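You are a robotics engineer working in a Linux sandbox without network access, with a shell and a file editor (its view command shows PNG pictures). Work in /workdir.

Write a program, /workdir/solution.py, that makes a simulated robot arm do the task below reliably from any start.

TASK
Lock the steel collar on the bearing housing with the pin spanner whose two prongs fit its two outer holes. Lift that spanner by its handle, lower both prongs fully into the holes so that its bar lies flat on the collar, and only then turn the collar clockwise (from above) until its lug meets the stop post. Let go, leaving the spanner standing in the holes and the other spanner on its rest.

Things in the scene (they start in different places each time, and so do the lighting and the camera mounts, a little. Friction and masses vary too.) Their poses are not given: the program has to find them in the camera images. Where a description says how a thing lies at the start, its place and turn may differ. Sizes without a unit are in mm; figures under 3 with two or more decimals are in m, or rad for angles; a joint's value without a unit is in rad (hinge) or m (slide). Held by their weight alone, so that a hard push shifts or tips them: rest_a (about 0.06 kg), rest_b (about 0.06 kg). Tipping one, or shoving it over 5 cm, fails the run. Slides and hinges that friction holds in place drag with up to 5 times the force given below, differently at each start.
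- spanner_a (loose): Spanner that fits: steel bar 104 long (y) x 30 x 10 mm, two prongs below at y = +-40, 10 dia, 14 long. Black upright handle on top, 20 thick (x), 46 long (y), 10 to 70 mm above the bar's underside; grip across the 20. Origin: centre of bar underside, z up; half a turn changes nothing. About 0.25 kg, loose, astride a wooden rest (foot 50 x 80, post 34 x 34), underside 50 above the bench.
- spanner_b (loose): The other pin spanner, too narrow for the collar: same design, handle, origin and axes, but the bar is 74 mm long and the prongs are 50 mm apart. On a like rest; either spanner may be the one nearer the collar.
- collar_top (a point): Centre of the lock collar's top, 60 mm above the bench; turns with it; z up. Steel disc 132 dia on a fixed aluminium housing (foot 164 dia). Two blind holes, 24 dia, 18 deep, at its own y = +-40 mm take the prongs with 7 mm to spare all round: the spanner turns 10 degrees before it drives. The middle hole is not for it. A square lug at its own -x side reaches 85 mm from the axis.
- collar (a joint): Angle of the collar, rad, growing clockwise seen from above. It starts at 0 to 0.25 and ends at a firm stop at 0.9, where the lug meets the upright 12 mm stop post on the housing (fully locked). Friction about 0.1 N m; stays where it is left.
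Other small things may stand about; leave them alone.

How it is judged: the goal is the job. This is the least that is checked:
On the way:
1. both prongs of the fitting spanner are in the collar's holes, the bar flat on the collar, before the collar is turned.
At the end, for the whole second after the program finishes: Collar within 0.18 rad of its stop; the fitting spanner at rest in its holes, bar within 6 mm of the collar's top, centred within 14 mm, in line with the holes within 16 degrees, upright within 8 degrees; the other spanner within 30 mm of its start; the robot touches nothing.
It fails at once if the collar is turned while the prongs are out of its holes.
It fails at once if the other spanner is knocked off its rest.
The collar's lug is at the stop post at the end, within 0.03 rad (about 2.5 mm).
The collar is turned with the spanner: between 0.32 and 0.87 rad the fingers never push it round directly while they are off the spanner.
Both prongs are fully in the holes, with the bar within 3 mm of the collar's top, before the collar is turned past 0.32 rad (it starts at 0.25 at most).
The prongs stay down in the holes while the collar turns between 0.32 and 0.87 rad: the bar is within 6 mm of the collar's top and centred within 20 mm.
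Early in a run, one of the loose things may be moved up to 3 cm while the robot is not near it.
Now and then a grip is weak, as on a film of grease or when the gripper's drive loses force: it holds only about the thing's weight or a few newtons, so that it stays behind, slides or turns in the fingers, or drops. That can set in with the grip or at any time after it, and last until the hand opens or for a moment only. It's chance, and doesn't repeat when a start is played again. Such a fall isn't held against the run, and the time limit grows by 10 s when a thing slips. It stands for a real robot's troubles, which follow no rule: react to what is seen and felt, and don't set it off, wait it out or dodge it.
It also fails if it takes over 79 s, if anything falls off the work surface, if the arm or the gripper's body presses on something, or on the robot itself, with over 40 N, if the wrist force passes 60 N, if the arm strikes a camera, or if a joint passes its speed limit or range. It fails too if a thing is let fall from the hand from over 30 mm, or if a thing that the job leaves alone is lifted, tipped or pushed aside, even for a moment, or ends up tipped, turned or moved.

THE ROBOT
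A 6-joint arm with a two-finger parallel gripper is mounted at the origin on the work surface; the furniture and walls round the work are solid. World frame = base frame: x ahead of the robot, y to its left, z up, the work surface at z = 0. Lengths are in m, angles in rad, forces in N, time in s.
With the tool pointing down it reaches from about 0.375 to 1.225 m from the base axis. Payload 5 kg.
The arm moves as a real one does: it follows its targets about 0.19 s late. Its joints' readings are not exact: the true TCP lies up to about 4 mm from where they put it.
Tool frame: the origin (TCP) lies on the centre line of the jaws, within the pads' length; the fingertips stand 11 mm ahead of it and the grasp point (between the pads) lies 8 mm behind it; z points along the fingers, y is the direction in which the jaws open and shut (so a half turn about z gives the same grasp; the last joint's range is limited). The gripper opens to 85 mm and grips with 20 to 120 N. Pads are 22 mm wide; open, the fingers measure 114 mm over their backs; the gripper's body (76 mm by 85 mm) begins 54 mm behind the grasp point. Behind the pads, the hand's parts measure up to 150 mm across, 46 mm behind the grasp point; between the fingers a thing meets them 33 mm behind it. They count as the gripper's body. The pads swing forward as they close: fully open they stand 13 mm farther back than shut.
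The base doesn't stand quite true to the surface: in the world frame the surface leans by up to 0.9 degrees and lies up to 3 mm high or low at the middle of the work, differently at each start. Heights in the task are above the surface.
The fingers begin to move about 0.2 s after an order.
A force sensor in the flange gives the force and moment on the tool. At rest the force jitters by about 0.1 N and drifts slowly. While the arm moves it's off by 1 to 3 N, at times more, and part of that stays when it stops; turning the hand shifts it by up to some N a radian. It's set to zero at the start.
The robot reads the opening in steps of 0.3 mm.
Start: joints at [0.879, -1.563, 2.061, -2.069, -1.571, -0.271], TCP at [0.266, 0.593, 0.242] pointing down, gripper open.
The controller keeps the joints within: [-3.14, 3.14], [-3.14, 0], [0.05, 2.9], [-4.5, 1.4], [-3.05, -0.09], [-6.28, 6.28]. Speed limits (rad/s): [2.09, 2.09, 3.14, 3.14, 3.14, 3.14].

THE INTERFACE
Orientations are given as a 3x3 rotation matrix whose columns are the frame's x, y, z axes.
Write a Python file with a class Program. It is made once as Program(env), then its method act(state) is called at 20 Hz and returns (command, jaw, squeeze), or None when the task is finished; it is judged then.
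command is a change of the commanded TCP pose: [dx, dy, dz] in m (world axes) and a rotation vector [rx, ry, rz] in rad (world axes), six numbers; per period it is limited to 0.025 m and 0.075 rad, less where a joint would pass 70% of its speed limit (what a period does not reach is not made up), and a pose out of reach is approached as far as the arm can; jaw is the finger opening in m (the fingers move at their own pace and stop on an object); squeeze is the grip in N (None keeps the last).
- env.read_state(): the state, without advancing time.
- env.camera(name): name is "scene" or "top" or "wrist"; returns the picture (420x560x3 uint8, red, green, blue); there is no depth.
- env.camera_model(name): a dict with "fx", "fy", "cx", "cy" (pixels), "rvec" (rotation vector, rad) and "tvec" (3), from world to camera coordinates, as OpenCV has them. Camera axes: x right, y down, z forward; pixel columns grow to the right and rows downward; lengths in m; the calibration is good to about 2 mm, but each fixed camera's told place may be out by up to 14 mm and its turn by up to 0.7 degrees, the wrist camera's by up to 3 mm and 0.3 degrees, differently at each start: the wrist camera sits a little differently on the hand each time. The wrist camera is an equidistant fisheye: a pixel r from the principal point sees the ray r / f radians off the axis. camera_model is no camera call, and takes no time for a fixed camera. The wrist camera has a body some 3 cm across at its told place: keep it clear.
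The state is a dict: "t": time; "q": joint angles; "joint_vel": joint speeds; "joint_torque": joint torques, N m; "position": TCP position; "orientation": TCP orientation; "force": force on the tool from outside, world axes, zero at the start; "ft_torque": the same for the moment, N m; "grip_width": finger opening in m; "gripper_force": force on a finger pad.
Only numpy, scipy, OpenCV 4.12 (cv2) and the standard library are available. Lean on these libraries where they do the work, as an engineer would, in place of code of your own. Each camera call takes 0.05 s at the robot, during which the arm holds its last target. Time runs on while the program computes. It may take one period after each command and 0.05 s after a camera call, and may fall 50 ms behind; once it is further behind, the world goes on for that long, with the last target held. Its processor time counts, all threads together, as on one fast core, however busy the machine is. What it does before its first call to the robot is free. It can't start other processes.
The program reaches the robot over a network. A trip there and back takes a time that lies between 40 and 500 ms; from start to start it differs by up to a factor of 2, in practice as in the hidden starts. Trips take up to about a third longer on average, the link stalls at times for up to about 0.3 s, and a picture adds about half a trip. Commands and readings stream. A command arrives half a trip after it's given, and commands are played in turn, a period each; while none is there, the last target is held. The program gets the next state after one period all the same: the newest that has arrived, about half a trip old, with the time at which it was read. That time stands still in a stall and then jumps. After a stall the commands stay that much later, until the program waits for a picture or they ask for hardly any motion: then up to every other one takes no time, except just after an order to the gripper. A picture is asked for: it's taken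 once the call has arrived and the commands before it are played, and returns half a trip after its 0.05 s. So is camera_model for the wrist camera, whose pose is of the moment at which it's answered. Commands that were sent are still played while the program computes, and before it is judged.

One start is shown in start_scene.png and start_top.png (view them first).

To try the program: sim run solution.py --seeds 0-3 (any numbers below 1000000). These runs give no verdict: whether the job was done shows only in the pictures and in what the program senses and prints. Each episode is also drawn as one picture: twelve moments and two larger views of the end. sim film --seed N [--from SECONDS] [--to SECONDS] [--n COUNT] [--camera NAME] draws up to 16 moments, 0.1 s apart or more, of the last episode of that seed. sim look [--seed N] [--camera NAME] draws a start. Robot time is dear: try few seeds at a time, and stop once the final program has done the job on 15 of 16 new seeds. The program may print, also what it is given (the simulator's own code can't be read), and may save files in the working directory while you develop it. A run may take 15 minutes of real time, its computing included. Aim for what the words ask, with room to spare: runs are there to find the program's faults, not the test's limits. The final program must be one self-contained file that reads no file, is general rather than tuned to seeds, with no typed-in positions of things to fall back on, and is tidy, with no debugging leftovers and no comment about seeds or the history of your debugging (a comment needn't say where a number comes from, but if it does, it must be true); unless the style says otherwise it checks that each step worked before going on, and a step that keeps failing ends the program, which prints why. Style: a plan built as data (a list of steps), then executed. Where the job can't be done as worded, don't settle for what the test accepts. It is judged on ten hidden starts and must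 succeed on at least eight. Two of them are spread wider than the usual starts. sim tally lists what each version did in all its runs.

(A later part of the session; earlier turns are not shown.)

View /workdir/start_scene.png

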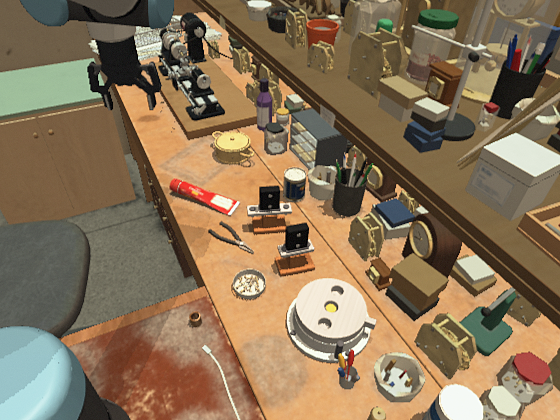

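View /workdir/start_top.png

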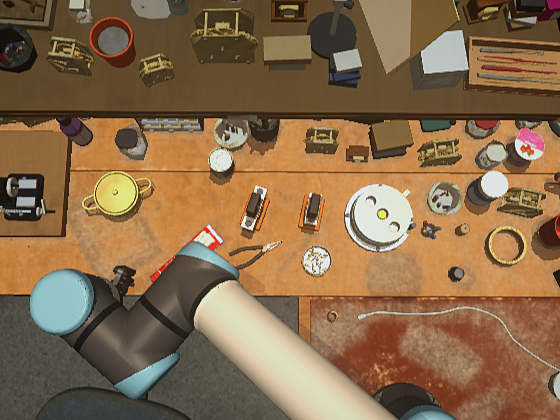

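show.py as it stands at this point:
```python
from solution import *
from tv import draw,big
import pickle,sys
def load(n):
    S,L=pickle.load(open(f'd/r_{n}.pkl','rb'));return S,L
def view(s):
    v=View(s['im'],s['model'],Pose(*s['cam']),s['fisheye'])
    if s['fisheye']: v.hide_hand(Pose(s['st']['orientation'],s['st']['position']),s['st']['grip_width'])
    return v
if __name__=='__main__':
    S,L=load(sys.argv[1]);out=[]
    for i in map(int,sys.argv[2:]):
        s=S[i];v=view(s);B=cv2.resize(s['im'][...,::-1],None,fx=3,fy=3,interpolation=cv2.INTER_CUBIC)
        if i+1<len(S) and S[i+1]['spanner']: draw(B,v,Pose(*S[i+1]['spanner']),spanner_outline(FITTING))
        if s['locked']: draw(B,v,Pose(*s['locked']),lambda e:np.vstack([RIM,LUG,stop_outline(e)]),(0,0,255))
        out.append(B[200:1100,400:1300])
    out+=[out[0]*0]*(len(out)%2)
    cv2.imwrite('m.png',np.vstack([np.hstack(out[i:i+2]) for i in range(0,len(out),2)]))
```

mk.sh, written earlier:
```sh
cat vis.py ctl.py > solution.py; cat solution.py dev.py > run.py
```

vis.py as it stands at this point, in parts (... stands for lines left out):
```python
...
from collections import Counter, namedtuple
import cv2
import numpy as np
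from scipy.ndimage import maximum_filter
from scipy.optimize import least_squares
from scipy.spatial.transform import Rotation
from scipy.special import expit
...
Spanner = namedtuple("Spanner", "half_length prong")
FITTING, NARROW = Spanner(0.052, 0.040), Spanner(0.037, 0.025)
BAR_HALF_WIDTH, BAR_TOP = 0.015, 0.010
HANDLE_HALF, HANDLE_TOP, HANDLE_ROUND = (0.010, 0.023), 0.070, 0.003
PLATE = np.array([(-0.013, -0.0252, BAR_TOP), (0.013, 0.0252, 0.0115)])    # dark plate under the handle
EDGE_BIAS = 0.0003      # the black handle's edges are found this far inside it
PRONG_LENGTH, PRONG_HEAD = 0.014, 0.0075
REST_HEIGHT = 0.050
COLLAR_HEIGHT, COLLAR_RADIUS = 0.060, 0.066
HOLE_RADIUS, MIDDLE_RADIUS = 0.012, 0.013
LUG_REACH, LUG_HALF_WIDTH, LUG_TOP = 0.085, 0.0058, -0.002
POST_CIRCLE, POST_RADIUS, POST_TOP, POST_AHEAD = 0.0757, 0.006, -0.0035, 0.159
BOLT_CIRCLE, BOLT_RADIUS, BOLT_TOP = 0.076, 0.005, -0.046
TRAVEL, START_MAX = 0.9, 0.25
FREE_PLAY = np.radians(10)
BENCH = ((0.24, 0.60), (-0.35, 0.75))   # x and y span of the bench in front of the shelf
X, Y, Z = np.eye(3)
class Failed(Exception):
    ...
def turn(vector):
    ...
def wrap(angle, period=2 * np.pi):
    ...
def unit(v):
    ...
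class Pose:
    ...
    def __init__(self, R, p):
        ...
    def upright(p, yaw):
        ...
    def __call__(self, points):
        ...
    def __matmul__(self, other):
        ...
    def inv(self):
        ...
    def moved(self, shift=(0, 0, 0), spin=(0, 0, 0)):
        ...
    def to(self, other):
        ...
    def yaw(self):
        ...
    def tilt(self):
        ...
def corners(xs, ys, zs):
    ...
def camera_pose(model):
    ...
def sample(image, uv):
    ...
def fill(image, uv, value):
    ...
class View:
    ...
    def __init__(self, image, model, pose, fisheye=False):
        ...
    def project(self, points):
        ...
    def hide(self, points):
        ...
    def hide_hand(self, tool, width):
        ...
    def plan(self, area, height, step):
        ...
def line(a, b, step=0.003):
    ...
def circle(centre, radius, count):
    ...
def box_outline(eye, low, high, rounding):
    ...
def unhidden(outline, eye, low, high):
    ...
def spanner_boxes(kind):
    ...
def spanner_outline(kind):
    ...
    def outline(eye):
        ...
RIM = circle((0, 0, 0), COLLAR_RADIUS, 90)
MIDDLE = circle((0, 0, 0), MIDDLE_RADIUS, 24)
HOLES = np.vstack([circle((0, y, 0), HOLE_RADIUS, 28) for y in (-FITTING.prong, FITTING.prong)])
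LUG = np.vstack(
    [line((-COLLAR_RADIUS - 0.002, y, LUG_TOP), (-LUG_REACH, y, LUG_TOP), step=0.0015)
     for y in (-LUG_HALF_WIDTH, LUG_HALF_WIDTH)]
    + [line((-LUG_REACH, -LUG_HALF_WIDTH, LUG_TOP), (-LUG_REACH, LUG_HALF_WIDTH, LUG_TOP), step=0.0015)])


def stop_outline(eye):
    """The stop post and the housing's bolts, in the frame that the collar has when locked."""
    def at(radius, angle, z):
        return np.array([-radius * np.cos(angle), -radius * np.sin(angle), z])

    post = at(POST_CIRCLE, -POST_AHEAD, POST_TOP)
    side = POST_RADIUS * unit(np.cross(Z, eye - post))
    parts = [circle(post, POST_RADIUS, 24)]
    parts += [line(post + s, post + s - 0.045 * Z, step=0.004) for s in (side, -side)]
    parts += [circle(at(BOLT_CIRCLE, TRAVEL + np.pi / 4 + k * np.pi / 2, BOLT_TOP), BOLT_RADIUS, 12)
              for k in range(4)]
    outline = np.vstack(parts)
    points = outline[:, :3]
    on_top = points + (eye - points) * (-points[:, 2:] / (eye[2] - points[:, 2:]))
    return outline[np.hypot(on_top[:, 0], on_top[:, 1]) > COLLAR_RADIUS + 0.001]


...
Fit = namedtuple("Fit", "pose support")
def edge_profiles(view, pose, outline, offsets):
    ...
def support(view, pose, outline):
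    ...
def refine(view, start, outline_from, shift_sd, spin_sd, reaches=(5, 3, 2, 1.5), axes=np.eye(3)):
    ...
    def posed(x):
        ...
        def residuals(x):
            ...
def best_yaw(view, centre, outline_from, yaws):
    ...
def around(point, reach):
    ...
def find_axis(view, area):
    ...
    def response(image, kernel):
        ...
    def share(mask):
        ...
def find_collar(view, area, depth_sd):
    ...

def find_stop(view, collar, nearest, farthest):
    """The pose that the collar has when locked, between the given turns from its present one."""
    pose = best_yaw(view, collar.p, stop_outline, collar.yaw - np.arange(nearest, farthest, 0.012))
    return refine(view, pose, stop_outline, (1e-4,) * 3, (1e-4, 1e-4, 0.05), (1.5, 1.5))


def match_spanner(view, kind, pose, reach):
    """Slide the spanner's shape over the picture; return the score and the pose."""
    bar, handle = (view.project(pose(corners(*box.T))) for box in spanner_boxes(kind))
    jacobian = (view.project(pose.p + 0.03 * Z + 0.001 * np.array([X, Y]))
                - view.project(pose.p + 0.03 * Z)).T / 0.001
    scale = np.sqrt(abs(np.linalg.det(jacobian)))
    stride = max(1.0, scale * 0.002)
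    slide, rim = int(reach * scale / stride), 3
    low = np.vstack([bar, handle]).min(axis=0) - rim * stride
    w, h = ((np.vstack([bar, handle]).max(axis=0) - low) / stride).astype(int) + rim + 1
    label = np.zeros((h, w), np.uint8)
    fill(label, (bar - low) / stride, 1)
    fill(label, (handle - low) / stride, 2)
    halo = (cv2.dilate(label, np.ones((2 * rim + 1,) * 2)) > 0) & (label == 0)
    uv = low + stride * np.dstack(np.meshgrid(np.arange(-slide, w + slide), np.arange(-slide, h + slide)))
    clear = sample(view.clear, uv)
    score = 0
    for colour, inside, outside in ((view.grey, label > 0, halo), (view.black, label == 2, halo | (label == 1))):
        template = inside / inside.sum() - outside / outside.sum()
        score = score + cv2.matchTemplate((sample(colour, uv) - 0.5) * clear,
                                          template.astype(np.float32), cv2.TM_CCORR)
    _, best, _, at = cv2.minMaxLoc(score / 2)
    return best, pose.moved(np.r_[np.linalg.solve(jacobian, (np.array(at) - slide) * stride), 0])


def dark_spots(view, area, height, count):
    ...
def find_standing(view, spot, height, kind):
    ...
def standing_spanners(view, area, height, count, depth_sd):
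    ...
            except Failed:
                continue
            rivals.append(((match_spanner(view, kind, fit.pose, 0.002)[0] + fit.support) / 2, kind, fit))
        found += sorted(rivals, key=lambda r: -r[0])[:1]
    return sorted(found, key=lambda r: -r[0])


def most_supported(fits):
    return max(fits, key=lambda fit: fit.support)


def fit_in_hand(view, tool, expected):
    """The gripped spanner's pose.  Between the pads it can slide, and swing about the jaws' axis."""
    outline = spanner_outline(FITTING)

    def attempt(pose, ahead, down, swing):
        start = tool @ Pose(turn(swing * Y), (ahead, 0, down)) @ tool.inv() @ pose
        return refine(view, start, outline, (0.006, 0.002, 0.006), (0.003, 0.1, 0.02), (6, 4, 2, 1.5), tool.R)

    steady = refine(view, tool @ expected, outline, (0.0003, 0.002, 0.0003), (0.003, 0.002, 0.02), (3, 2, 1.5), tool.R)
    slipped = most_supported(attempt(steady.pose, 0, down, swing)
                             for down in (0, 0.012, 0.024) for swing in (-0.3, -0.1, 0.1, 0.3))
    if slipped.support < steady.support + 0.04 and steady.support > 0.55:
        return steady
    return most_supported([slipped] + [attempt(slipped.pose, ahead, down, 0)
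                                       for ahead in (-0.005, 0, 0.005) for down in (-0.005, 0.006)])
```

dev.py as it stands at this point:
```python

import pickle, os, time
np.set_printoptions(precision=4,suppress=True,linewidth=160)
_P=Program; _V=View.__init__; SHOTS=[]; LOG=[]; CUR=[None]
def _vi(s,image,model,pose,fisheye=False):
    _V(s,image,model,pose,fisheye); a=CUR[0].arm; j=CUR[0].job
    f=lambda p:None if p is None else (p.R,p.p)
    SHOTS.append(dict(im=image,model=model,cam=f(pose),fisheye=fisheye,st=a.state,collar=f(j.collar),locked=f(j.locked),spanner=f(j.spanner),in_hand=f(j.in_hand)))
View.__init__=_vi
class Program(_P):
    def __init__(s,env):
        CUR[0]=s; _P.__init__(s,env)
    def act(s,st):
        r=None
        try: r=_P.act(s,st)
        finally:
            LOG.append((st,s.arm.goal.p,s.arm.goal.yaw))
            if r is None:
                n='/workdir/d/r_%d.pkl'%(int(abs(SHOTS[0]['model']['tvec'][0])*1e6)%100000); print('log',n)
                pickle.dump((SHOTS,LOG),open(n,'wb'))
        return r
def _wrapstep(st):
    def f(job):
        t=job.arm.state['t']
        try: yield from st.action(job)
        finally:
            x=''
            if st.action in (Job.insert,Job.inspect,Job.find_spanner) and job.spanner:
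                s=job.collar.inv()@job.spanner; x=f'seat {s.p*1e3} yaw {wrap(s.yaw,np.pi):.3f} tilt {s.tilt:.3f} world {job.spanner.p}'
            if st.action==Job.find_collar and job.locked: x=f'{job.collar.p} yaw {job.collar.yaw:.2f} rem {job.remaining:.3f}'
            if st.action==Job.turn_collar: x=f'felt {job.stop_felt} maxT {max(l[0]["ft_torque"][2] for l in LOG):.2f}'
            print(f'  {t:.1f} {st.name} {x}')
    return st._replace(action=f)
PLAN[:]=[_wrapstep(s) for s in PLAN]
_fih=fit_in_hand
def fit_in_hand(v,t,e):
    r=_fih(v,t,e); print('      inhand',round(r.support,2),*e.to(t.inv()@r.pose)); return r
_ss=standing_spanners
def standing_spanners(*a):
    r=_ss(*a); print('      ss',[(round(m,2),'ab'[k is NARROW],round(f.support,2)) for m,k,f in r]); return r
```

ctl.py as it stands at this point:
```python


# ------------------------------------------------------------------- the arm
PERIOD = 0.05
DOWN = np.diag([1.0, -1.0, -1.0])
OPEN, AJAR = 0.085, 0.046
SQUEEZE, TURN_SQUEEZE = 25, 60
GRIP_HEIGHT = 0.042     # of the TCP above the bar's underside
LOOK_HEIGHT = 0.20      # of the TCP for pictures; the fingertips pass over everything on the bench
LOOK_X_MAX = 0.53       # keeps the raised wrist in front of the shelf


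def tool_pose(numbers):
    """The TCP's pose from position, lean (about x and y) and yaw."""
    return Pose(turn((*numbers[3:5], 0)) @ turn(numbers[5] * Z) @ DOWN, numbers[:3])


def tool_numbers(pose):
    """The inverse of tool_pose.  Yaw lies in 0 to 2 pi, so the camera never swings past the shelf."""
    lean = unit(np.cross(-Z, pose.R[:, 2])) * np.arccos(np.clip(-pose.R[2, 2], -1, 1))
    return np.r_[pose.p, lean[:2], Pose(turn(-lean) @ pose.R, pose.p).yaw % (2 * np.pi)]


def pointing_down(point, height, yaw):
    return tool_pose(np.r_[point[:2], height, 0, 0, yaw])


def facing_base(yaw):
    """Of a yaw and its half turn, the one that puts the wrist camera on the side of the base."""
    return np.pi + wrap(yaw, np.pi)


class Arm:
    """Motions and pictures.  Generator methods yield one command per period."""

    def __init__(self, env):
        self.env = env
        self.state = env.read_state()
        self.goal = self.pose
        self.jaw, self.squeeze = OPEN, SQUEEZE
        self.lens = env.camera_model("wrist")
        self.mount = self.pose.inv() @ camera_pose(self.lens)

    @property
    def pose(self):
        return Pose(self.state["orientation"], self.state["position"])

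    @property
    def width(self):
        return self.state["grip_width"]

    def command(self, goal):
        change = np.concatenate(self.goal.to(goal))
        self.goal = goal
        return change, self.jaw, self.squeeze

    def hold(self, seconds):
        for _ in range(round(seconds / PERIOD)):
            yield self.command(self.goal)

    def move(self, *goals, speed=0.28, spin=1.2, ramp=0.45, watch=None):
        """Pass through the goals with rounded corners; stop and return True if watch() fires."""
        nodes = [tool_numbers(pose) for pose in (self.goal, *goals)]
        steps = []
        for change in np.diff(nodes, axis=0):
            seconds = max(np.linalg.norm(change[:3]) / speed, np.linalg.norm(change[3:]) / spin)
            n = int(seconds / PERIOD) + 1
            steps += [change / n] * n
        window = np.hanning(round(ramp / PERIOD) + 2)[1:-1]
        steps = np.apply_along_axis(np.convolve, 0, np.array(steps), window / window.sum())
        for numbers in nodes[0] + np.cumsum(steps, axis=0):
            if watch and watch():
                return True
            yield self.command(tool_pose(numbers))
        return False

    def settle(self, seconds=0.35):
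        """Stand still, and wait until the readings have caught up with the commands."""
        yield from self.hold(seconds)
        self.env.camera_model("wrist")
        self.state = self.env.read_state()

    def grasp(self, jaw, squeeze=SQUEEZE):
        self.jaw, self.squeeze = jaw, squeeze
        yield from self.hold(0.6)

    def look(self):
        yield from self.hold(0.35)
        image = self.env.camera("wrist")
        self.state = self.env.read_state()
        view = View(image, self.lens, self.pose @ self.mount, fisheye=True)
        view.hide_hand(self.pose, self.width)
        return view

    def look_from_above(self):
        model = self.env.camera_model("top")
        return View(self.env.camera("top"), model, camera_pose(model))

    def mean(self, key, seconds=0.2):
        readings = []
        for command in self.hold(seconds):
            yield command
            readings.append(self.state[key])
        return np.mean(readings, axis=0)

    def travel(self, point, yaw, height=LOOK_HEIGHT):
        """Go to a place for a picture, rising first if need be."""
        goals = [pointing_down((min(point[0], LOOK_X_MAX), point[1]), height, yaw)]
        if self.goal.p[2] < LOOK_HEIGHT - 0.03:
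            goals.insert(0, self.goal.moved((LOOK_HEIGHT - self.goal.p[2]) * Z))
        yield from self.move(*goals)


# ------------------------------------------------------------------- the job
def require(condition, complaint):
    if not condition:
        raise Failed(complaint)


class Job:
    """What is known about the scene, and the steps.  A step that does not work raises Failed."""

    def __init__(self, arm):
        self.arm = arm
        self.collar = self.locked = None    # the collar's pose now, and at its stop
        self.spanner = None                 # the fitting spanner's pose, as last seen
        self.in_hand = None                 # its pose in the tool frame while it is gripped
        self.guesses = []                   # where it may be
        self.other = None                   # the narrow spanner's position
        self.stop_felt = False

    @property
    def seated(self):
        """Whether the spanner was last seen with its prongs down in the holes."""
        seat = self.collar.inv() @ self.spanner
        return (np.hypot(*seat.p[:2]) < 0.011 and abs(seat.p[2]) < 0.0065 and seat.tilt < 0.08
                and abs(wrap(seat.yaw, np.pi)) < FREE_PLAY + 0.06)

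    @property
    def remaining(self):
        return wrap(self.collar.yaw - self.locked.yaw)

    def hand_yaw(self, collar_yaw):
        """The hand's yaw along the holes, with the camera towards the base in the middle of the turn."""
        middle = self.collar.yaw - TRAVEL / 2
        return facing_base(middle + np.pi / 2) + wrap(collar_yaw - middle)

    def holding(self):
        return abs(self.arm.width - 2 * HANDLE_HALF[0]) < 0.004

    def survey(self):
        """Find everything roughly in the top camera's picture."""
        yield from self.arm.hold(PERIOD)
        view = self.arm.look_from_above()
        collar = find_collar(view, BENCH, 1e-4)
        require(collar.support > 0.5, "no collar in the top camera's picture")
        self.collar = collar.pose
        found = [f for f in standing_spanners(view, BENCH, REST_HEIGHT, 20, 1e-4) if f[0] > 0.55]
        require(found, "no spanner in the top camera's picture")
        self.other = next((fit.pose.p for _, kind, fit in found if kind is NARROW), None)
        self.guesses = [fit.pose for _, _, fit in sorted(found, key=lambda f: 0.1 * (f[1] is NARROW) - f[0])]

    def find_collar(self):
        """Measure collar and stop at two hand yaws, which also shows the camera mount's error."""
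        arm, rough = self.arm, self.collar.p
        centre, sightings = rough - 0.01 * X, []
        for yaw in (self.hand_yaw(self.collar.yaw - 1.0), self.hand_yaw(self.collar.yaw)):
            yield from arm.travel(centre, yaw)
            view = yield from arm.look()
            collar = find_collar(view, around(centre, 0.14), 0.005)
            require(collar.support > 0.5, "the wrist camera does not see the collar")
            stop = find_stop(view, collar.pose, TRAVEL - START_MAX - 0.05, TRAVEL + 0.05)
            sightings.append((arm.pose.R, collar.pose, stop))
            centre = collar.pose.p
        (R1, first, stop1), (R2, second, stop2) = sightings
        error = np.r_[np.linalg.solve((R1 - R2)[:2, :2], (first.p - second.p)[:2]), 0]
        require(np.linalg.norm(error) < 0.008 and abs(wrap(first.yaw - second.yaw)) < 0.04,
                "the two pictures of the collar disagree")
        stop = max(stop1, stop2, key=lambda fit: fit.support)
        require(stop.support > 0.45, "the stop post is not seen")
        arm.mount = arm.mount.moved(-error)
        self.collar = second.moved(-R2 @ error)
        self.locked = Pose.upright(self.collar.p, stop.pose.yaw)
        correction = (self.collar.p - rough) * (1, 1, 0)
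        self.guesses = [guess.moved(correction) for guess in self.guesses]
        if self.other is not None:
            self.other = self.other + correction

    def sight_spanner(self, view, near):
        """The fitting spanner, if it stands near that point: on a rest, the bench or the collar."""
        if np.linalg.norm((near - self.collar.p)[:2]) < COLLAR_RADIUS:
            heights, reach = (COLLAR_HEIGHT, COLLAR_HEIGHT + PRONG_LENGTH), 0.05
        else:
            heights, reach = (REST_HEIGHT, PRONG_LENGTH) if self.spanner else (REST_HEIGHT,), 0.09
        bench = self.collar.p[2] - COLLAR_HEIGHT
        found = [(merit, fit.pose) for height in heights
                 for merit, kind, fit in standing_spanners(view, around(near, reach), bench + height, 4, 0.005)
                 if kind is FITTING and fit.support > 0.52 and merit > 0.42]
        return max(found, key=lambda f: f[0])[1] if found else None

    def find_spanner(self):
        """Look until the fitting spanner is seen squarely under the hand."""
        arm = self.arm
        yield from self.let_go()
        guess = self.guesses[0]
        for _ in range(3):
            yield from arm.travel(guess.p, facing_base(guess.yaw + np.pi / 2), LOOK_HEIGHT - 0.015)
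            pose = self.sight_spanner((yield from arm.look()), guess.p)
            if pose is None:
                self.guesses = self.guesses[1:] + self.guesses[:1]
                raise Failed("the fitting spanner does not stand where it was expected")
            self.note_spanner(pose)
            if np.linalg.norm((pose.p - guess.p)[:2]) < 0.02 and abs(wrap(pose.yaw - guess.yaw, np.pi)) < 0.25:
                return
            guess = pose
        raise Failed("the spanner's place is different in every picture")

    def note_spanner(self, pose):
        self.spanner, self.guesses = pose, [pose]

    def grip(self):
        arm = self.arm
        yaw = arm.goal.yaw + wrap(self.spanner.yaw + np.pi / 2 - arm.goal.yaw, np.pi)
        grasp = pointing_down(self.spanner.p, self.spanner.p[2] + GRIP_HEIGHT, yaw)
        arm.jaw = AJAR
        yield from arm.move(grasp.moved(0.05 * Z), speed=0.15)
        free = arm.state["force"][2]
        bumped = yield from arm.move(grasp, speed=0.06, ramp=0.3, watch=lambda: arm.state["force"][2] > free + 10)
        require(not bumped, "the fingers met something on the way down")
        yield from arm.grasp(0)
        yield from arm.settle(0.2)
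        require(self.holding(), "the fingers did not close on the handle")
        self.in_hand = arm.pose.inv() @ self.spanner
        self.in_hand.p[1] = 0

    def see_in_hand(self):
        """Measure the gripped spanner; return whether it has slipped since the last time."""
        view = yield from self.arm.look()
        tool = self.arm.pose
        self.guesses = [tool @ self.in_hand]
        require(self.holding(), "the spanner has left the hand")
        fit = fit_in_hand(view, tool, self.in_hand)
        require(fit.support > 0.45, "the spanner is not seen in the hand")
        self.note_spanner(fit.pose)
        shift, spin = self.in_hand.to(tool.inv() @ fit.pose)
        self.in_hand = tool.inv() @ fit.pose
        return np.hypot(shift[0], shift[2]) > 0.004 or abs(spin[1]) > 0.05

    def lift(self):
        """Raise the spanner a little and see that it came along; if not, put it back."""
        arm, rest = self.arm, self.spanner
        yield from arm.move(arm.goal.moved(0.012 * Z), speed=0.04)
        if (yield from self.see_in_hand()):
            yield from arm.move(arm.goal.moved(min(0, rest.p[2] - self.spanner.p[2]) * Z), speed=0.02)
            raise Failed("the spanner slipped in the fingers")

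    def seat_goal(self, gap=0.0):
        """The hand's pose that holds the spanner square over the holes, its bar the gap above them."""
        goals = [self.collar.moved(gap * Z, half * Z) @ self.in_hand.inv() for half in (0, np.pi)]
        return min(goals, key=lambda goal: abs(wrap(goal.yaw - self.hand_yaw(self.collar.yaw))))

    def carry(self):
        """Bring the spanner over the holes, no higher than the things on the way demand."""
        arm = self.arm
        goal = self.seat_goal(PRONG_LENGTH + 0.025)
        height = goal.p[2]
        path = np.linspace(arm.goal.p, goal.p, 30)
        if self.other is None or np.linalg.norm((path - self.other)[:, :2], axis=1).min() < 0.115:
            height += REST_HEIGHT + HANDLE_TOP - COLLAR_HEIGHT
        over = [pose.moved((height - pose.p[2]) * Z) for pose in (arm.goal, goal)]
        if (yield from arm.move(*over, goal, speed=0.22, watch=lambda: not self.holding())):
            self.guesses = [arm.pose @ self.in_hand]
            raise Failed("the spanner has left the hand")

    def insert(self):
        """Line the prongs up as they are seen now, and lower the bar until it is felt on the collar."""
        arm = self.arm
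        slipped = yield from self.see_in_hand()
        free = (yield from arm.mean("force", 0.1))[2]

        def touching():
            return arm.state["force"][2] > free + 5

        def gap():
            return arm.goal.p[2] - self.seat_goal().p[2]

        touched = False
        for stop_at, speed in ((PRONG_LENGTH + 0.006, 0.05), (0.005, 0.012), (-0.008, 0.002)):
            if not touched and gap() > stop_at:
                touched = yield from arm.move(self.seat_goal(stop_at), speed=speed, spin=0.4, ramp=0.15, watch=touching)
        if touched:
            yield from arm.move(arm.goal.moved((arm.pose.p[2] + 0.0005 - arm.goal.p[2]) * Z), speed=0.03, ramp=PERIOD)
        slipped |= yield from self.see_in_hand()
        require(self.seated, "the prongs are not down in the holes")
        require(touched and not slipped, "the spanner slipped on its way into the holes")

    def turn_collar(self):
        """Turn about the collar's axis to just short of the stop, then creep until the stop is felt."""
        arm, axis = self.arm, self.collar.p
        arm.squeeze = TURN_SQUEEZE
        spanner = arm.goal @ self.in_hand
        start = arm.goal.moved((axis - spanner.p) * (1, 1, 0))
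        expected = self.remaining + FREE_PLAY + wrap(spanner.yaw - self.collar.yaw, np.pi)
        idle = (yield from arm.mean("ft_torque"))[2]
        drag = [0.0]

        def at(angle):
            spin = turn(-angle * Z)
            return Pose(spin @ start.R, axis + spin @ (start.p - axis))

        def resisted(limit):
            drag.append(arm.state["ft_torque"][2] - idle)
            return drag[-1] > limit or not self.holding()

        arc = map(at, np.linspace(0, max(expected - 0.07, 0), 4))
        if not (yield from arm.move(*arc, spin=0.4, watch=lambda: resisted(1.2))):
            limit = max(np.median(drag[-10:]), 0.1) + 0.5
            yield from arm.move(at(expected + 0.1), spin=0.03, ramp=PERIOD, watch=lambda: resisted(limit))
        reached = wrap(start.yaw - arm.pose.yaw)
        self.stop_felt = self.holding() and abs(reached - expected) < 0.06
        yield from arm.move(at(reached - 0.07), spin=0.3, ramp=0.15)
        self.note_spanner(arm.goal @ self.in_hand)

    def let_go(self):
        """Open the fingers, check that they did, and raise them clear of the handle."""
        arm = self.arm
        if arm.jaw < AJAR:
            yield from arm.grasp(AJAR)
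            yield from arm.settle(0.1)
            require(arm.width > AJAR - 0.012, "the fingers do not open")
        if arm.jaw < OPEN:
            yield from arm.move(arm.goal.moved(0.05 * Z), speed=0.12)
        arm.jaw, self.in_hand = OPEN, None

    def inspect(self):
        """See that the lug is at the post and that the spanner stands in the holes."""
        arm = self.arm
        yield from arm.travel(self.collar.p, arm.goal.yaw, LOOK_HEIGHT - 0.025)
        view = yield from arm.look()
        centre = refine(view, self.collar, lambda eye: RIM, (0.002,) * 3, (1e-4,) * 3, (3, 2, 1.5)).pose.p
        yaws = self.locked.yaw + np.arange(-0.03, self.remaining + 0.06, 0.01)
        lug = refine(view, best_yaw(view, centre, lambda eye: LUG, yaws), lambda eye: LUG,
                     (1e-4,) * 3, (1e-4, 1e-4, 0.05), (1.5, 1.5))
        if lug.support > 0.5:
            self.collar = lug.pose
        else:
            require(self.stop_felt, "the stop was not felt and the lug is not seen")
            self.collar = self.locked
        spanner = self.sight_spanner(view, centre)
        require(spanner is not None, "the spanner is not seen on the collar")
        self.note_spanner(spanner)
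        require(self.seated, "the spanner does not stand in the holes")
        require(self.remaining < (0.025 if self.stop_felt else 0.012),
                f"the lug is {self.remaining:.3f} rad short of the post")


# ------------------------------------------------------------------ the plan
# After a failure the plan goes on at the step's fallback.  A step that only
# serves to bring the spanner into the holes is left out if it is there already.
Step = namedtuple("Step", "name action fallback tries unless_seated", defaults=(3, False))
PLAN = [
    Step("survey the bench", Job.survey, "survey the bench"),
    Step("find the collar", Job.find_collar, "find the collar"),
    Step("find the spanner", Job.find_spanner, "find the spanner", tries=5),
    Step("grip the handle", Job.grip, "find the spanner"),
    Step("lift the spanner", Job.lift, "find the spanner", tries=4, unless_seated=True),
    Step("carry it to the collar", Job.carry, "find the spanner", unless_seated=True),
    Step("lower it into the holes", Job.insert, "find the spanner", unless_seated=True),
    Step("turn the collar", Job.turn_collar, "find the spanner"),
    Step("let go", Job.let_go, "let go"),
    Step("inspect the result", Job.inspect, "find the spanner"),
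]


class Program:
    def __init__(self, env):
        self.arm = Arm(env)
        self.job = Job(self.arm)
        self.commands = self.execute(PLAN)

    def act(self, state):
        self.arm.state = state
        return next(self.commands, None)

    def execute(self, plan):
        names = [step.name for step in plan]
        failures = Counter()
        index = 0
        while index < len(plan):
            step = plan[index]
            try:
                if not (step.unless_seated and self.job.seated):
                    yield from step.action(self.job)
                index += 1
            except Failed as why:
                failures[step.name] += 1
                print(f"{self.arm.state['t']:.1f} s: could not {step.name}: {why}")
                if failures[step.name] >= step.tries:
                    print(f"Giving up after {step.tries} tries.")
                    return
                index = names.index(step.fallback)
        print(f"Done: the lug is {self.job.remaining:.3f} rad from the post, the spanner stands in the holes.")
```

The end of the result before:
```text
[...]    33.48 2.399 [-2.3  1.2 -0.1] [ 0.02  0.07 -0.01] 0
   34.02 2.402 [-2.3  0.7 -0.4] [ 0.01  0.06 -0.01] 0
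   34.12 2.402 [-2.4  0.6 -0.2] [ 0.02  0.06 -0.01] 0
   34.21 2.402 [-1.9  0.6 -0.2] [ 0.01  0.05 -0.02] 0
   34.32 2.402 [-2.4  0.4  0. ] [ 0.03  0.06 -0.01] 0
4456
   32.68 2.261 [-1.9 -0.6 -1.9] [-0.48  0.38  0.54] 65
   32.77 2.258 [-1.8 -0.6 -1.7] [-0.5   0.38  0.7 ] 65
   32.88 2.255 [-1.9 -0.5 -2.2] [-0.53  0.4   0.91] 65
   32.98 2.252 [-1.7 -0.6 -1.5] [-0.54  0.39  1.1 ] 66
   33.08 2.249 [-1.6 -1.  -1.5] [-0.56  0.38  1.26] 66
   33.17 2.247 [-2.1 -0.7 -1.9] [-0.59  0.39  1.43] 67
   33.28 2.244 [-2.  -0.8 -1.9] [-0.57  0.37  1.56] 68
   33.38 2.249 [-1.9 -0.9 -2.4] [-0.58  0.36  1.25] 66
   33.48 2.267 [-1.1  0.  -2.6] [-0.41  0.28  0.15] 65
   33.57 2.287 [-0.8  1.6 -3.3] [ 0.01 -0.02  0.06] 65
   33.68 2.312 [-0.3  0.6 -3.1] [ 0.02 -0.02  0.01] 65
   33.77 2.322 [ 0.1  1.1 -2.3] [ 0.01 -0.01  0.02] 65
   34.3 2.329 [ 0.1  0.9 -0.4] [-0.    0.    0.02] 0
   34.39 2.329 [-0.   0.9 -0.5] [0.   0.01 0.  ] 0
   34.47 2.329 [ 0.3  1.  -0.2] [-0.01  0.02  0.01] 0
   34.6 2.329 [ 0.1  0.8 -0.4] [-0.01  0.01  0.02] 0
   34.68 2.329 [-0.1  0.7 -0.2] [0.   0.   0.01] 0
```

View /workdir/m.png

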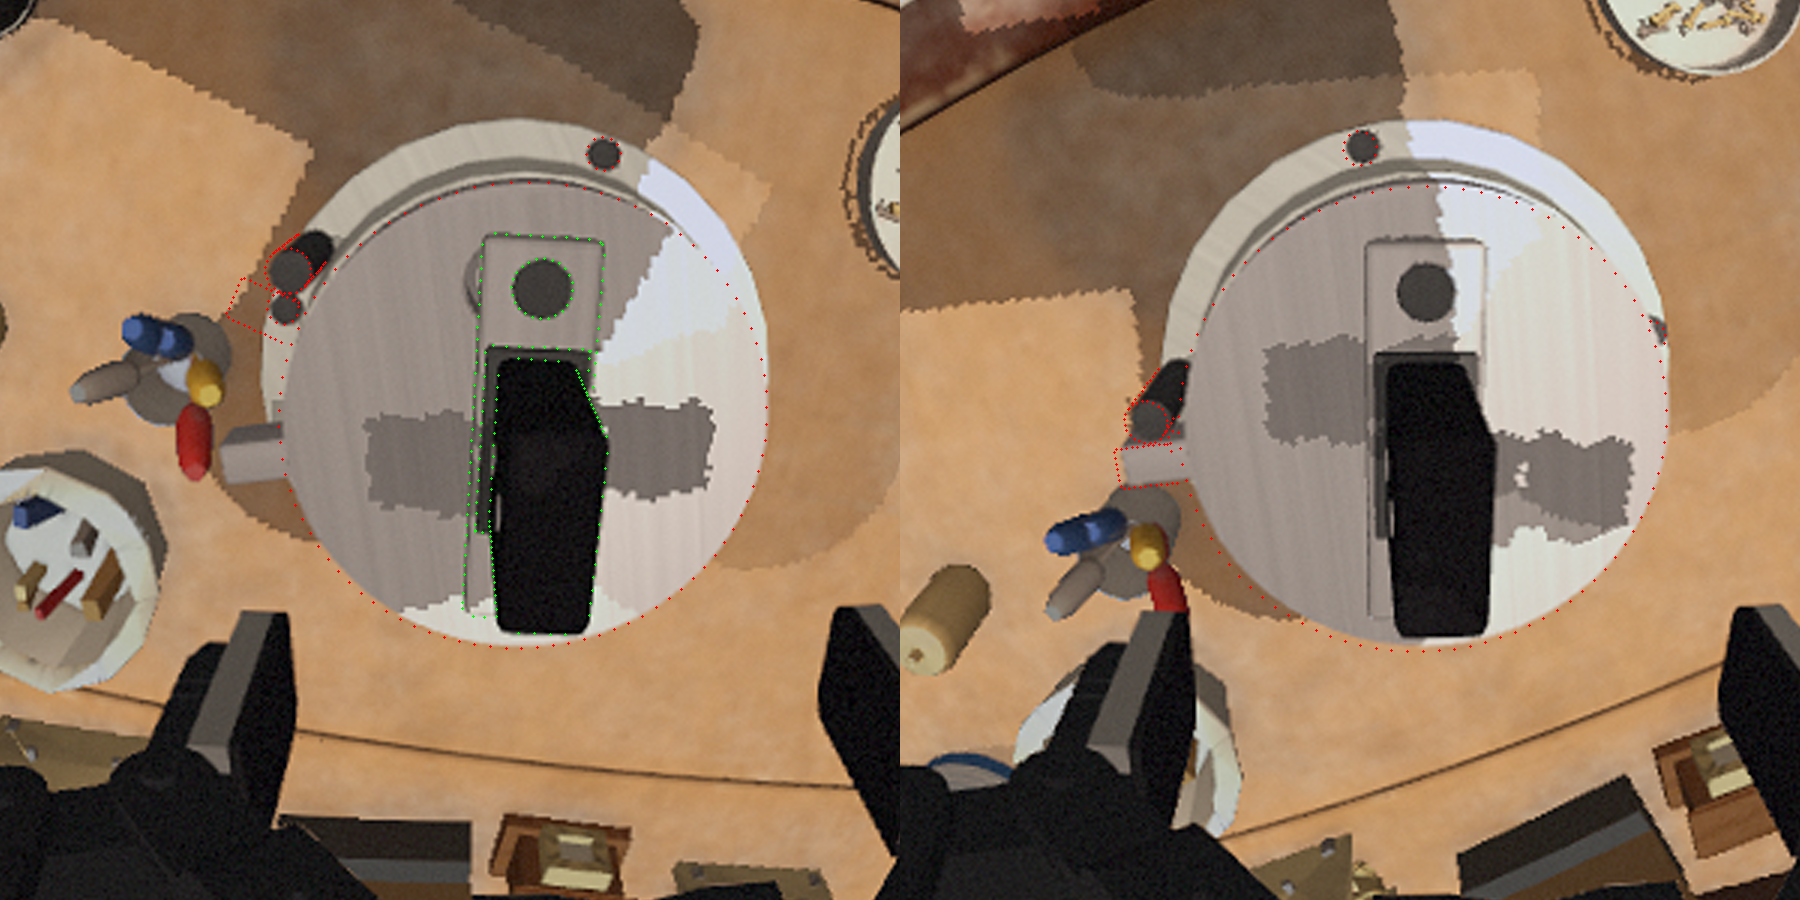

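```bash
cd /workdir; python3 - <<'E'
s=open('vis.py').read()
def rep(a,b):
    global s
    assert a in s,a
    s=s.replace(a,b)
rep('''def stop_outline(eye):''','''def stop_outline(eye, bolts=4):''')
rep("for k in range(4)]","for k in range(bolts)]")
rep('''def match_spanner(''','''def find_lug(view, collar, locked):
    """The collar's pose from its rim and lug alone, and the locked pose from the post in the same picture."""
    def about_axis(pose, outline_from, sd):
        return refine(view, pose, outline_from, (1e-4,) * 3, (1e-4, 1e-4, sd), (1.5, 1.5))

    centre = refine(view, collar, lambda eye: RIM, (0.002,) * 3, (1e-4,) * 3, (3, 2, 1.5)).pose.p
    yaws = locked.yaw + np.arange(-0.03, wrap(collar.yaw - locked.yaw) + 0.06, 0.01)
    lug = about_axis(best_yaw(view, centre, lambda eye: LUG, yaws), lambda eye: LUG, 0.05)
    post = about_axis(Pose.upright(centre, locked.yaw), lambda eye: stop_outline(eye, bolts=0), 0.01)
    return lug, post.pose


def match_spanner(''')
a=s.index('def most_supported');b=s.index('def fit_in_hand')
s=s[:a]+'''def most_supported(fits):
    return max(fits, key=lambda fit: fit.support)


def allow_lean(view, upright):
    """The fit of a leaning spanner if it is clearly better than the upright one."""
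    pose = upright.pose
    starts = [pose @ Pose(turn(spin), 0.03 * (Z - turn(spin) @ Z)) for spin in 0.15 * np.array([X, -X, Y, -Y])]
    leaning = most_supported(refine(view, start, spanner_outline(FITTING), (0.006,) * 3, (0.1,) * 3)
                             for start in starts)
    return leaning if leaning.support > upright.support + 0.06 else upright


'''+s[b:]
open('vis.py','w').write(s)

s=open('ctl.py').read()
s=s[:s.index("# ------------------------------------------------------------------- the job")]+'''# ------------------------------------------------------------------- the job
def require(condition, complaint):
    if not condition:
        raise Failed(complaint)


class Job:
    """What is known about the scene, and the steps.  A step that does not work raises Failed."""

    def __init__(self, arm):
        self.arm = arm
        self.collar = self.locked = None    # the collar's pose now, and at its stop
        self.spanner = None                 # the fitting spanner's pose, None while it is lost
        self.other = None                   # the narrow spanner's pose
        self.top_error = np.zeros(3)        # what to add to positions from the top camera
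        self.in_hand = None                 # the spanner's pose in the tool frame while it is gripped
        self.handled = False                # it has been gripped, so it may be off its rest
        self.aloft = False                  # it has been carried and not yet lowered
        self.stop_felt = False

    # ---- what holds now
    def lost(self):
        return self.spanner is None

    def seated(self):
        """Whether the spanner was last seen with its prongs down in the holes."""
        seat = self.collar.inv() @ self.spanner
        return (np.hypot(*seat.p[:2]) < 0.011 and abs(seat.p[2]) < 0.0065 and seat.tilt < 0.1
                and abs(wrap(seat.yaw, np.pi)) < FREE_PLAY + 0.06)

    def unseated(self):
        return not self.seated()

    def holding(self):
        return abs(self.arm.width - 2 * HANDLE_HALF[0]) < 0.004

    def firm(self):
        return self.holding() and self.arm.state["gripper_force"] > SQUEEZE / 2

    def remaining(self):
        return wrap(self.collar.yaw - self.locked.yaw)

    def hand_yaw(self, ahead=0.0):
        """The hand's yaw along the holes, with the camera towards the base in the middle of the turn."""
        return facing_base(self.collar.yaw - TRAVEL / 2 + np.pi / 2) + TRAVEL / 2 - ahead

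    def seat_goal(self, gap=0.0):
        """The hand's pose that holds the spanner square over the holes, its bar the gap above them."""
        goals = [self.collar.moved(gap * Z, half * Z) @ self.in_hand.inv() for half in (0, np.pi)]
        return min(goals, key=lambda goal: abs(wrap(goal.yaw - self.hand_yaw())))

    # ---- seeing the spanner
    def spot_spanners(self, view, heights, correction):
        """Take the rough poses of the spanners from a picture of the whole bench."""
        found = sorted((f for height in heights for f in standing_spanners(view, BENCH, height, 20, 1e-4)),
                       key=lambda f: -f[0])
        for merit, kind, fit in found:
            if kind is FITTING and merit > 0.6 and self.lost():
                self.spanner = fit.pose.moved(correction)
            if kind is NARROW and merit > 0.69 and self.other is None:
                self.other = fit.pose.moved(correction)

    def sight_spanner(self, view, near):
        """The fitting spanner's exact pose, if it stands near that point: on its rest, the bench or the collar."""
        if np.linalg.norm((near - self.collar.p)[:2]) < COLLAR_RADIUS:
            heights, reach, needed = (COLLAR_HEIGHT, COLLAR_HEIGHT + PRONG_LENGTH), 0.06, 0.42
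        else:
            heights, reach, needed = (REST_HEIGHT, PRONG_LENGTH)[:1 + self.handled], 0.09, 0.55
        bench = self.collar.p[2] - COLLAR_HEIGHT
        found = [(merit - 0.03 * rank, kind, fit) for rank, height in enumerate(heights)
                 for merit, kind, fit in standing_spanners(view, around(near, reach), bench + height, 4, 0.005)
                 if merit > needed]
        found.sort(key=lambda f: -f[0])
        narrow = []
        for _, kind, fit in found:
            if kind is NARROW:
                narrow.append(fit.pose.p)
            elif all(np.linalg.norm((fit.pose.p - p)[:2]) > 0.04 for p in narrow):
                fit = allow_lean(view, fit) if self.handled else fit
                return fit.pose if fit.support > 0.52 else None
        return None

    def see_in_hand(self):
        """Measure the gripped spanner; return how far it has slid since the last time, None if it is unseen."""
        view = yield from self.arm.look()
        tool = self.arm.pose
        self.spanner = tool @ self.in_hand
        require(self.holding(), "the spanner has left the hand")
        fit = fit_in_hand(view, tool, self.in_hand)
        if fit.support < 0.47:
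            return None
        slid = np.linalg.norm(fit.pose(GRIP_HEIGHT * Z) - self.spanner(GRIP_HEIGHT * Z))
        self.spanner, self.in_hand = fit.pose, tool.inv() @ fit.pose
        return slid

    # ---- the steps
    def survey(self):
        """Find everything roughly in the top camera's picture."""
        yield from self.arm.hold(PERIOD)
        view = self.arm.look_from_above()
        collar = find_collar(view, BENCH, 1e-4)
        require(collar.support > 0.5, "no collar in the top camera's picture")
        self.collar = collar.pose
        self.spot_spanners(view, (REST_HEIGHT,), self.top_error)

    def measure_collar(self):
        """Measure collar and stop at two hand yaws, which also shows the camera mount's error."""
        arm, rough = self.arm, self.collar.p
        centre, sightings = rough, []
        for ahead in (1.0, 0.0):
            yield from arm.travel(centre, self.hand_yaw(ahead))
            view = yield from arm.look()
            collar = find_collar(view, around(centre, 0.14), 0.005)
            require(collar.support > 0.5, "the wrist camera does not see the collar")
            stop = find_stop(view, collar.pose, TRAVEL - START_MAX - 0.05, TRAVEL + 0.05)
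            sightings.append((arm.pose.R, collar.pose, stop))
            centre = collar.pose.p
        (R1, first, stop1), (R2, second, stop2) = sightings
        error = np.r_[np.linalg.solve((R1 - R2)[:2, :2], (first.p - second.p)[:2]), 0]
        require(np.linalg.norm(error) < 0.009 and abs(wrap(first.yaw - second.yaw)) < 0.04,
                "the two pictures of the collar disagree")
        stop = most_supported((stop1, stop2))
        require(stop.support > 0.45, "the stop post is not seen")
        arm.mount = arm.mount.moved(-error)
        self.collar = second.moved(-R2 @ error)
        self.locked = Pose.upright(self.collar.p, stop.pose.yaw)
        self.top_error = (self.collar.p - rough) * (1, 1, 0)
        self.spanner, self.other = (pose and pose.moved(self.top_error) for pose in (self.spanner, self.other))

    def search(self):
        """Look over the whole bench from above the collar, where the arm hides little of it."""
        arm = self.arm
        yield from self.let_go()
        yield from arm.travel(self.collar.p, np.pi, LOOK_HEIGHT + 0.04)
        view = yield from arm.look()
        heights = (REST_HEIGHT, PRONG_LENGTH)[:1 + self.handled]
        self.spanner = self.sight_spanner(view, self.collar.p)
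        if self.lost():
            self.spot_spanners(arm.look_from_above(), heights, self.top_error)
        if self.lost():
            self.spot_spanners(view, heights, np.zeros(3))
        require(not self.lost(), "the fitting spanner is nowhere seen standing"
                + ("; it may have toppled over" if self.handled else ""))

    def measure_spanner(self):
        """Look until the fitting spanner is seen squarely under the open hand."""
        arm = self.arm
        yield from self.let_go()
        for _ in range(3):
            guess = self.spanner
            yield from arm.travel(guess.p, facing_base(guess.yaw + np.pi / 2), LOOK_HEIGHT - 0.015)
            self.spanner = self.sight_spanner((yield from arm.look()), guess.p)
            require(not self.lost(), "it does not stand where it was expected")
            if (np.linalg.norm((self.spanner.p - guess.p)[:2]) < 0.02
                    and abs(wrap(self.spanner.yaw - guess.yaw, np.pi)) < 0.25):
                return
        raise Failed("its place is different in every picture")

    def grip(self):
        """Come straight down over the handle and close the fingers on it."""
        arm = self.arm
        point = self.spanner(GRIP_HEIGHT * Z)
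        yaw = arm.goal.yaw + wrap(self.spanner.yaw + np.pi / 2 - arm.goal.yaw, np.pi)
        grasp = pointing_down(point, point[2], yaw)
        arm.jaw, self.handled = AJAR, True
        yield from arm.move(grasp.moved(0.05 * Z), speed=0.15)
        require(not (yield from arm.lower(grasp, 0.06, arm.state["force"][2] + 10)),
                "the fingers met something on the way down")
        yield from arm.grasp(0)
        yield from arm.settle(0.2)
        require(self.holding(), "the fingers did not close on it")
        require(self.firm(), "the grip is weak")
        # The pads leave the spanner its lean along the bar and square it in every other way.
        along = grasp.R.T @ self.spanner.R[:, 1]
        along = unit(along * (1, 0, 1))
        up = np.cross(np.sign(along[0]) * Y, along)
        self.in_hand = Pose(np.c_[np.cross(along, up), along, up], -GRIP_HEIGHT * up)
        if self.seated():
            # Closing pads push the bar down, and its friction would then drag the collar.
            yield from arm.move(arm.goal.moved(0.001 * Z), ramp=0.15)

    def lift(self):
        """Raise the spanner a little and see that it came along; if not, put it back."""
        arm, start = self.arm, self.arm.goal
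        yield from arm.move(start.moved(0.012 * Z), speed=0.04)
        slid = yield from self.see_in_hand()
        if slid is None or slid > 0.0055 or not self.firm():
            yield from arm.move(start.moved(min(slid or 0, 0.012) * Z), speed=0.02)
            raise Failed("it slipped in the fingers, or the grip is weak")

    def carry(self):
        """Bring the spanner over the holes, no higher than the things on the way demand."""
        arm = self.arm
        goal = self.seat_goal(PRONG_LENGTH + 0.025)
        height = goal.p[2]
        path = np.linspace(arm.goal.p, goal.p, 30)
        if self.other is None or np.linalg.norm((path - self.other.p)[:, :2], axis=1).min() < 0.12:
            height += REST_HEIGHT + HANDLE_TOP - COLLAR_HEIGHT
        over = [pose.moved((height - pose.p[2]) * Z) for pose in (arm.goal, goal)]
        self.aloft = True
        if (yield from arm.move(*over, goal, speed=0.22, watch=lambda: arm.width < HANDLE_HALF[0])):
            self.spanner = arm.pose @ self.in_hand
            raise Failed("it has left the hand")

    def insert(self):
        """Line the prongs up as they are seen now, and lower the bar until it is felt on the collar."""
        arm = self.arm
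        slid = yield from self.see_in_hand()
        if slid is None:
            # It may have slid down and lean on the collar; hanging free, it squares itself in the pads.
            yield from arm.move(arm.goal.moved(0.012 * Z), speed=0.03)
            slid = yield from self.see_in_hand()
            require(slid is not None, "it is not seen in the hand")
        limit = (yield from arm.mean("force", 0.1))[2] + 5
        gap = arm.goal.p[2] - self.seat_goal().p[2]
        if gap < PRONG_LENGTH + 0.006 and not self.seated():
            gap = PRONG_LENGTH + 0.008
            yield from arm.move(arm.goal.moved((self.seat_goal(gap).p[2] - arm.goal.p[2]) * Z), speed=0.03)
        touched = False
        for end, speed in ((PRONG_LENGTH + 0.006, 0.05), (0.005, 0.012), (-0.008, 0.002)):
            if gap > end and not touched:
                touched = yield from arm.lower(self.seat_goal(end), speed, limit)
        self.aloft = False
        slid_again = yield from self.see_in_hand()
        require(slid_again is not None and self.seated(), "the prongs are not down in the holes")
        require(touched and self.firm() and max(slid, slid_again) < 0.004 and self.in_hand.tilt < 0.03,
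                "it slipped on the way and needs a fresh grip")

    def turn_collar(self):
        """Turn about the collar's axis to just short of the stop, then creep until the stop is felt."""
        arm, axis = self.arm, self.collar.p
        arm.squeeze = TURN_SQUEEZE
        spanner = arm.goal @ self.in_hand
        start = arm.goal.moved((axis - spanner.p) * (1, 1, 0))
        expected = self.remaining() + FREE_PLAY + wrap(spanner.yaw - self.collar.yaw, np.pi)
        idle_force = arm.state["force"]
        idle_torque = (yield from arm.mean("ft_torque"))[2]
        drag = []

        def at(angle):
            spin = turn(-angle * Z)
            return Pose(spin @ start.R, axis + spin @ (start.p - axis))

        def resisted(limit):
            drag.append(arm.state["ft_torque"][2] - idle_torque)
            return drag[-1] > limit or np.linalg.norm(arm.state["force"] - idle_force) > 35 or not self.firm()

        arc = map(at, np.linspace(0, max(expected - 0.07, 0), 4))
        limit = 1.2
        if not (yield from arm.move(*arc, spin=0.4, watch=lambda: resisted(limit))):
            limit = max(np.median(drag[-10:]), 0.3) + 0.45
            yield from arm.move(at(expected + 0.1), spin=0.03, ramp=PERIOD, watch=lambda: resisted(limit))
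        reached = wrap(start.yaw - arm.pose.yaw)
        self.stop_felt = drag[-1] > limit and abs(reached - expected) < 0.06
        yield from arm.move(at(reached - 0.05).moved(0.0005 * Z), spin=0.3, ramp=0.15)
        self.spanner = arm.goal @ self.in_hand

    def let_go(self):
        """Open the fingers, never in mid-air, and raise them clear of the handle."""
        arm = self.arm
        if self.aloft and self.holding():
            yield from arm.lower(self.seat_goal(-0.005), 0.012, arm.state["force"][2] + 5)
        self.aloft = False
        if arm.jaw < AJAR:
            yield from arm.grasp(AJAR)
            yield from arm.settle(0.1)
            require(arm.width > AJAR - 0.012, "the fingers do not open")
        if arm.jaw < OPEN:
            yield from arm.move(arm.goal.moved(0.05 * Z), speed=0.12)
        arm.jaw, self.in_hand = OPEN, None

    def inspect(self):
        """See that the lug is at the post and that the spanner stands in the holes."""
        arm = self.arm
        yield from arm.travel(self.collar.p, arm.goal.yaw, LOOK_HEIGHT - 0.025)
        view = yield from arm.look()
        lug, locked = find_lug(view, self.collar, self.locked)
        if lug.support > 0.5:
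            self.collar, self.locked = lug.pose, locked
        else:
            require(self.stop_felt, "the stop was not felt and the lug is not seen")
            self.collar = self.locked
        self.spanner = self.sight_spanner(view, self.collar.p)
        require(not self.lost() and self.seated(), "the spanner is not seen standing in the holes")
        require(self.remaining() < (0.025 if self.stop_felt else 0.01),
                f"the lug is {self.remaining():.3f} rad short of the post")


# ------------------------------------------------------------------ the plan
# A step is left out unless its condition holds.  When it fails the plan goes on
# at its fallback; when it has used up its tries the program ends.
Step = namedtuple("Step", "name action fallback tries condition", defaults=(3, None))
SEARCH = "search for the spanner"
PLAN = [
    Step("survey the bench", Job.survey, "survey the bench"),
    Step("measure the collar", Job.measure_collar, "measure the collar"),
    Step(SEARCH, Job.search, SEARCH, tries=2, condition=Job.lost),
    Step("measure the spanner", Job.measure_spanner, SEARCH),
    Step("grip the handle", Job.grip, SEARCH, tries=4),
    Step("lift the spanner", Job.lift, SEARCH, tries=4, condition=Job.unseated),
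    Step("carry the spanner to the collar", Job.carry, SEARCH, condition=Job.unseated),
    Step("lower the spanner into the holes", Job.insert, SEARCH, condition=Job.unseated),
    Step("turn the collar", Job.turn_collar, SEARCH),
    Step("let go", Job.let_go, "let go"),
    Step("confirm the result", Job.inspect, SEARCH),
]


class Program:
    def __init__(self, env):
        self.arm = Arm(env)
        self.job = Job(self.arm)
        self.commands = self.execute(PLAN)

    def act(self, state):
        self.arm.state = state
        return next(self.commands, None)

    def execute(self, plan):
        names = [step.name for step in plan]
        failures = Counter()
        index = 0
        while index < len(plan):
            step = plan[index]
            try:
                if step.condition is None or step.condition(self.job):
                    yield from step.action(self.job)
                index += 1
            except Failed as why:
                failures[step.name] += 1
                print(f"{self.arm.state['t']:.1f} s: could not {step.name}: {why}")
                if failures[step.name] >= step.tries:
                    print(f"Giving up after {step.tries} tries.")
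                    return
                index = names.index(step.fallback)
        print(f"Done: the spanner stands in the holes, the lug is {self.job.remaining():.3f} rad from the post"
              + (" and the stop was felt." if self.job.stop_felt else "."))
'''
rep('''    def settle(self''','''    def lower(self, goal, speed, limit):
        """Move until the upward force passes the limit, then take the load off; return whether it did."""
        touched = yield from self.move(goal, speed=speed, spin=0.4, ramp=0.15 if speed > 0.01 else PERIOD,
                                       watch=lambda: self.state["force"][2] > limit)
        if touched:
            yield from self.move(self.goal.moved((self.pose.p[2] + 0.0005 - self.goal.p[2]) * Z), ramp=PERIOD)
        return touched

    def settle(self''')
rep("yield from self.move(self.goal.moved((self.pose.p[2] + 0.0005 - self.goal.p[2]) * Z), ramp=PERIOD)","back = self.pose.p[2] + 0.0005 - self.goal.p[2]\n            yield from self.move(self.goal.moved(back * Z), speed=0.05, ramp=PERIOD)")
open('ctl.py','w').write(s)
s=open('dev.py').read()
s=s.replace("Job.find_spanner","Job.measure_spanner").replace("Job.find_collar","Job.measure_collar").replace("job.remaining:","job.remaining():")
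s=s.replace("r=_ss(*a); print(","r=_ss(*a); VERB and print(")+"VERB=0\n"
open('dev.py','w').write(s)
E
sh mk.sh; cat > t5.py <<'E'
from show import *
import glob
np.set_printoptions(precision=1,suppress=True)
for f in sorted(glob.glob('d/r_*')):
    S,L=pickle.load(open(f,'rb'));s=S[-1];v=view(s)
    j=Job(None);j.handled=True;j.collar=Pose(*s['collar']);lk=Pose(*s['locked'])
    lug,l2=find_lug(v,j.collar,lk);j.collar=lug.pose;j.spanner=j.sight_spanner(v,j.collar.p)
    print(f,round(lug.support,2),round(lug.pose.yaw-lk.yaw,3),round(lug.pose.yaw-l2.yaw,3),j.spanner and (j.seated(),(j.spanner.p-j.collar.p)*1e3,round(j.spanner.tilt,3)))
E
python3 t5.py
```

```text
d/r_1319.pkl 0.8 0.006 0.001 (np.True_, array([-0.4, -0.4,  1.3]), np.float64(0.006))
d/r_3883.pkl 0.8 0.7 0.706 None
d/r_4456.pkl 0.81 -0.004 -0.008 (np.True_, array([-0.1, -0. , -1.4]), np.float64(0.005))
d/r_63070.pkl 0.8 0.002 -0.003 (np.True_, array([ 0.2, -0.6,  0.7]), np.float64(0.005))
d/r_68123.pkl 0.77 0.001 -0.008 (np.True_, array([ 1.3, -0.7, -2.2]), np.float64(0.003))
d/r_83679.pkl 0.79 0.682 0.681 None
d/r_84673.pkl 0.8 0.843 0.849 None
d/r_85539.pkl 0.75 0.015 -0.0 (np.True_, array([ 0.5, -2.3, -1.1]), np.float64(0.002))
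d/r_86795.pkl 0.76 0.001 -0.005 (np.True_, array([-0.4, -0.8, -1.9]), np.float64(0.001))
d/r_95173.pkl 0.8 0.0 -0.007 (np.True_, array([ 0.2, -0.8, -1.2]), np.float64(0.004))
d/r_97957.pkl 0.74 -0.004 -0.004 (np.True_, array([-0.4,  0. ,  1.6]), np.float64(0.006))
```

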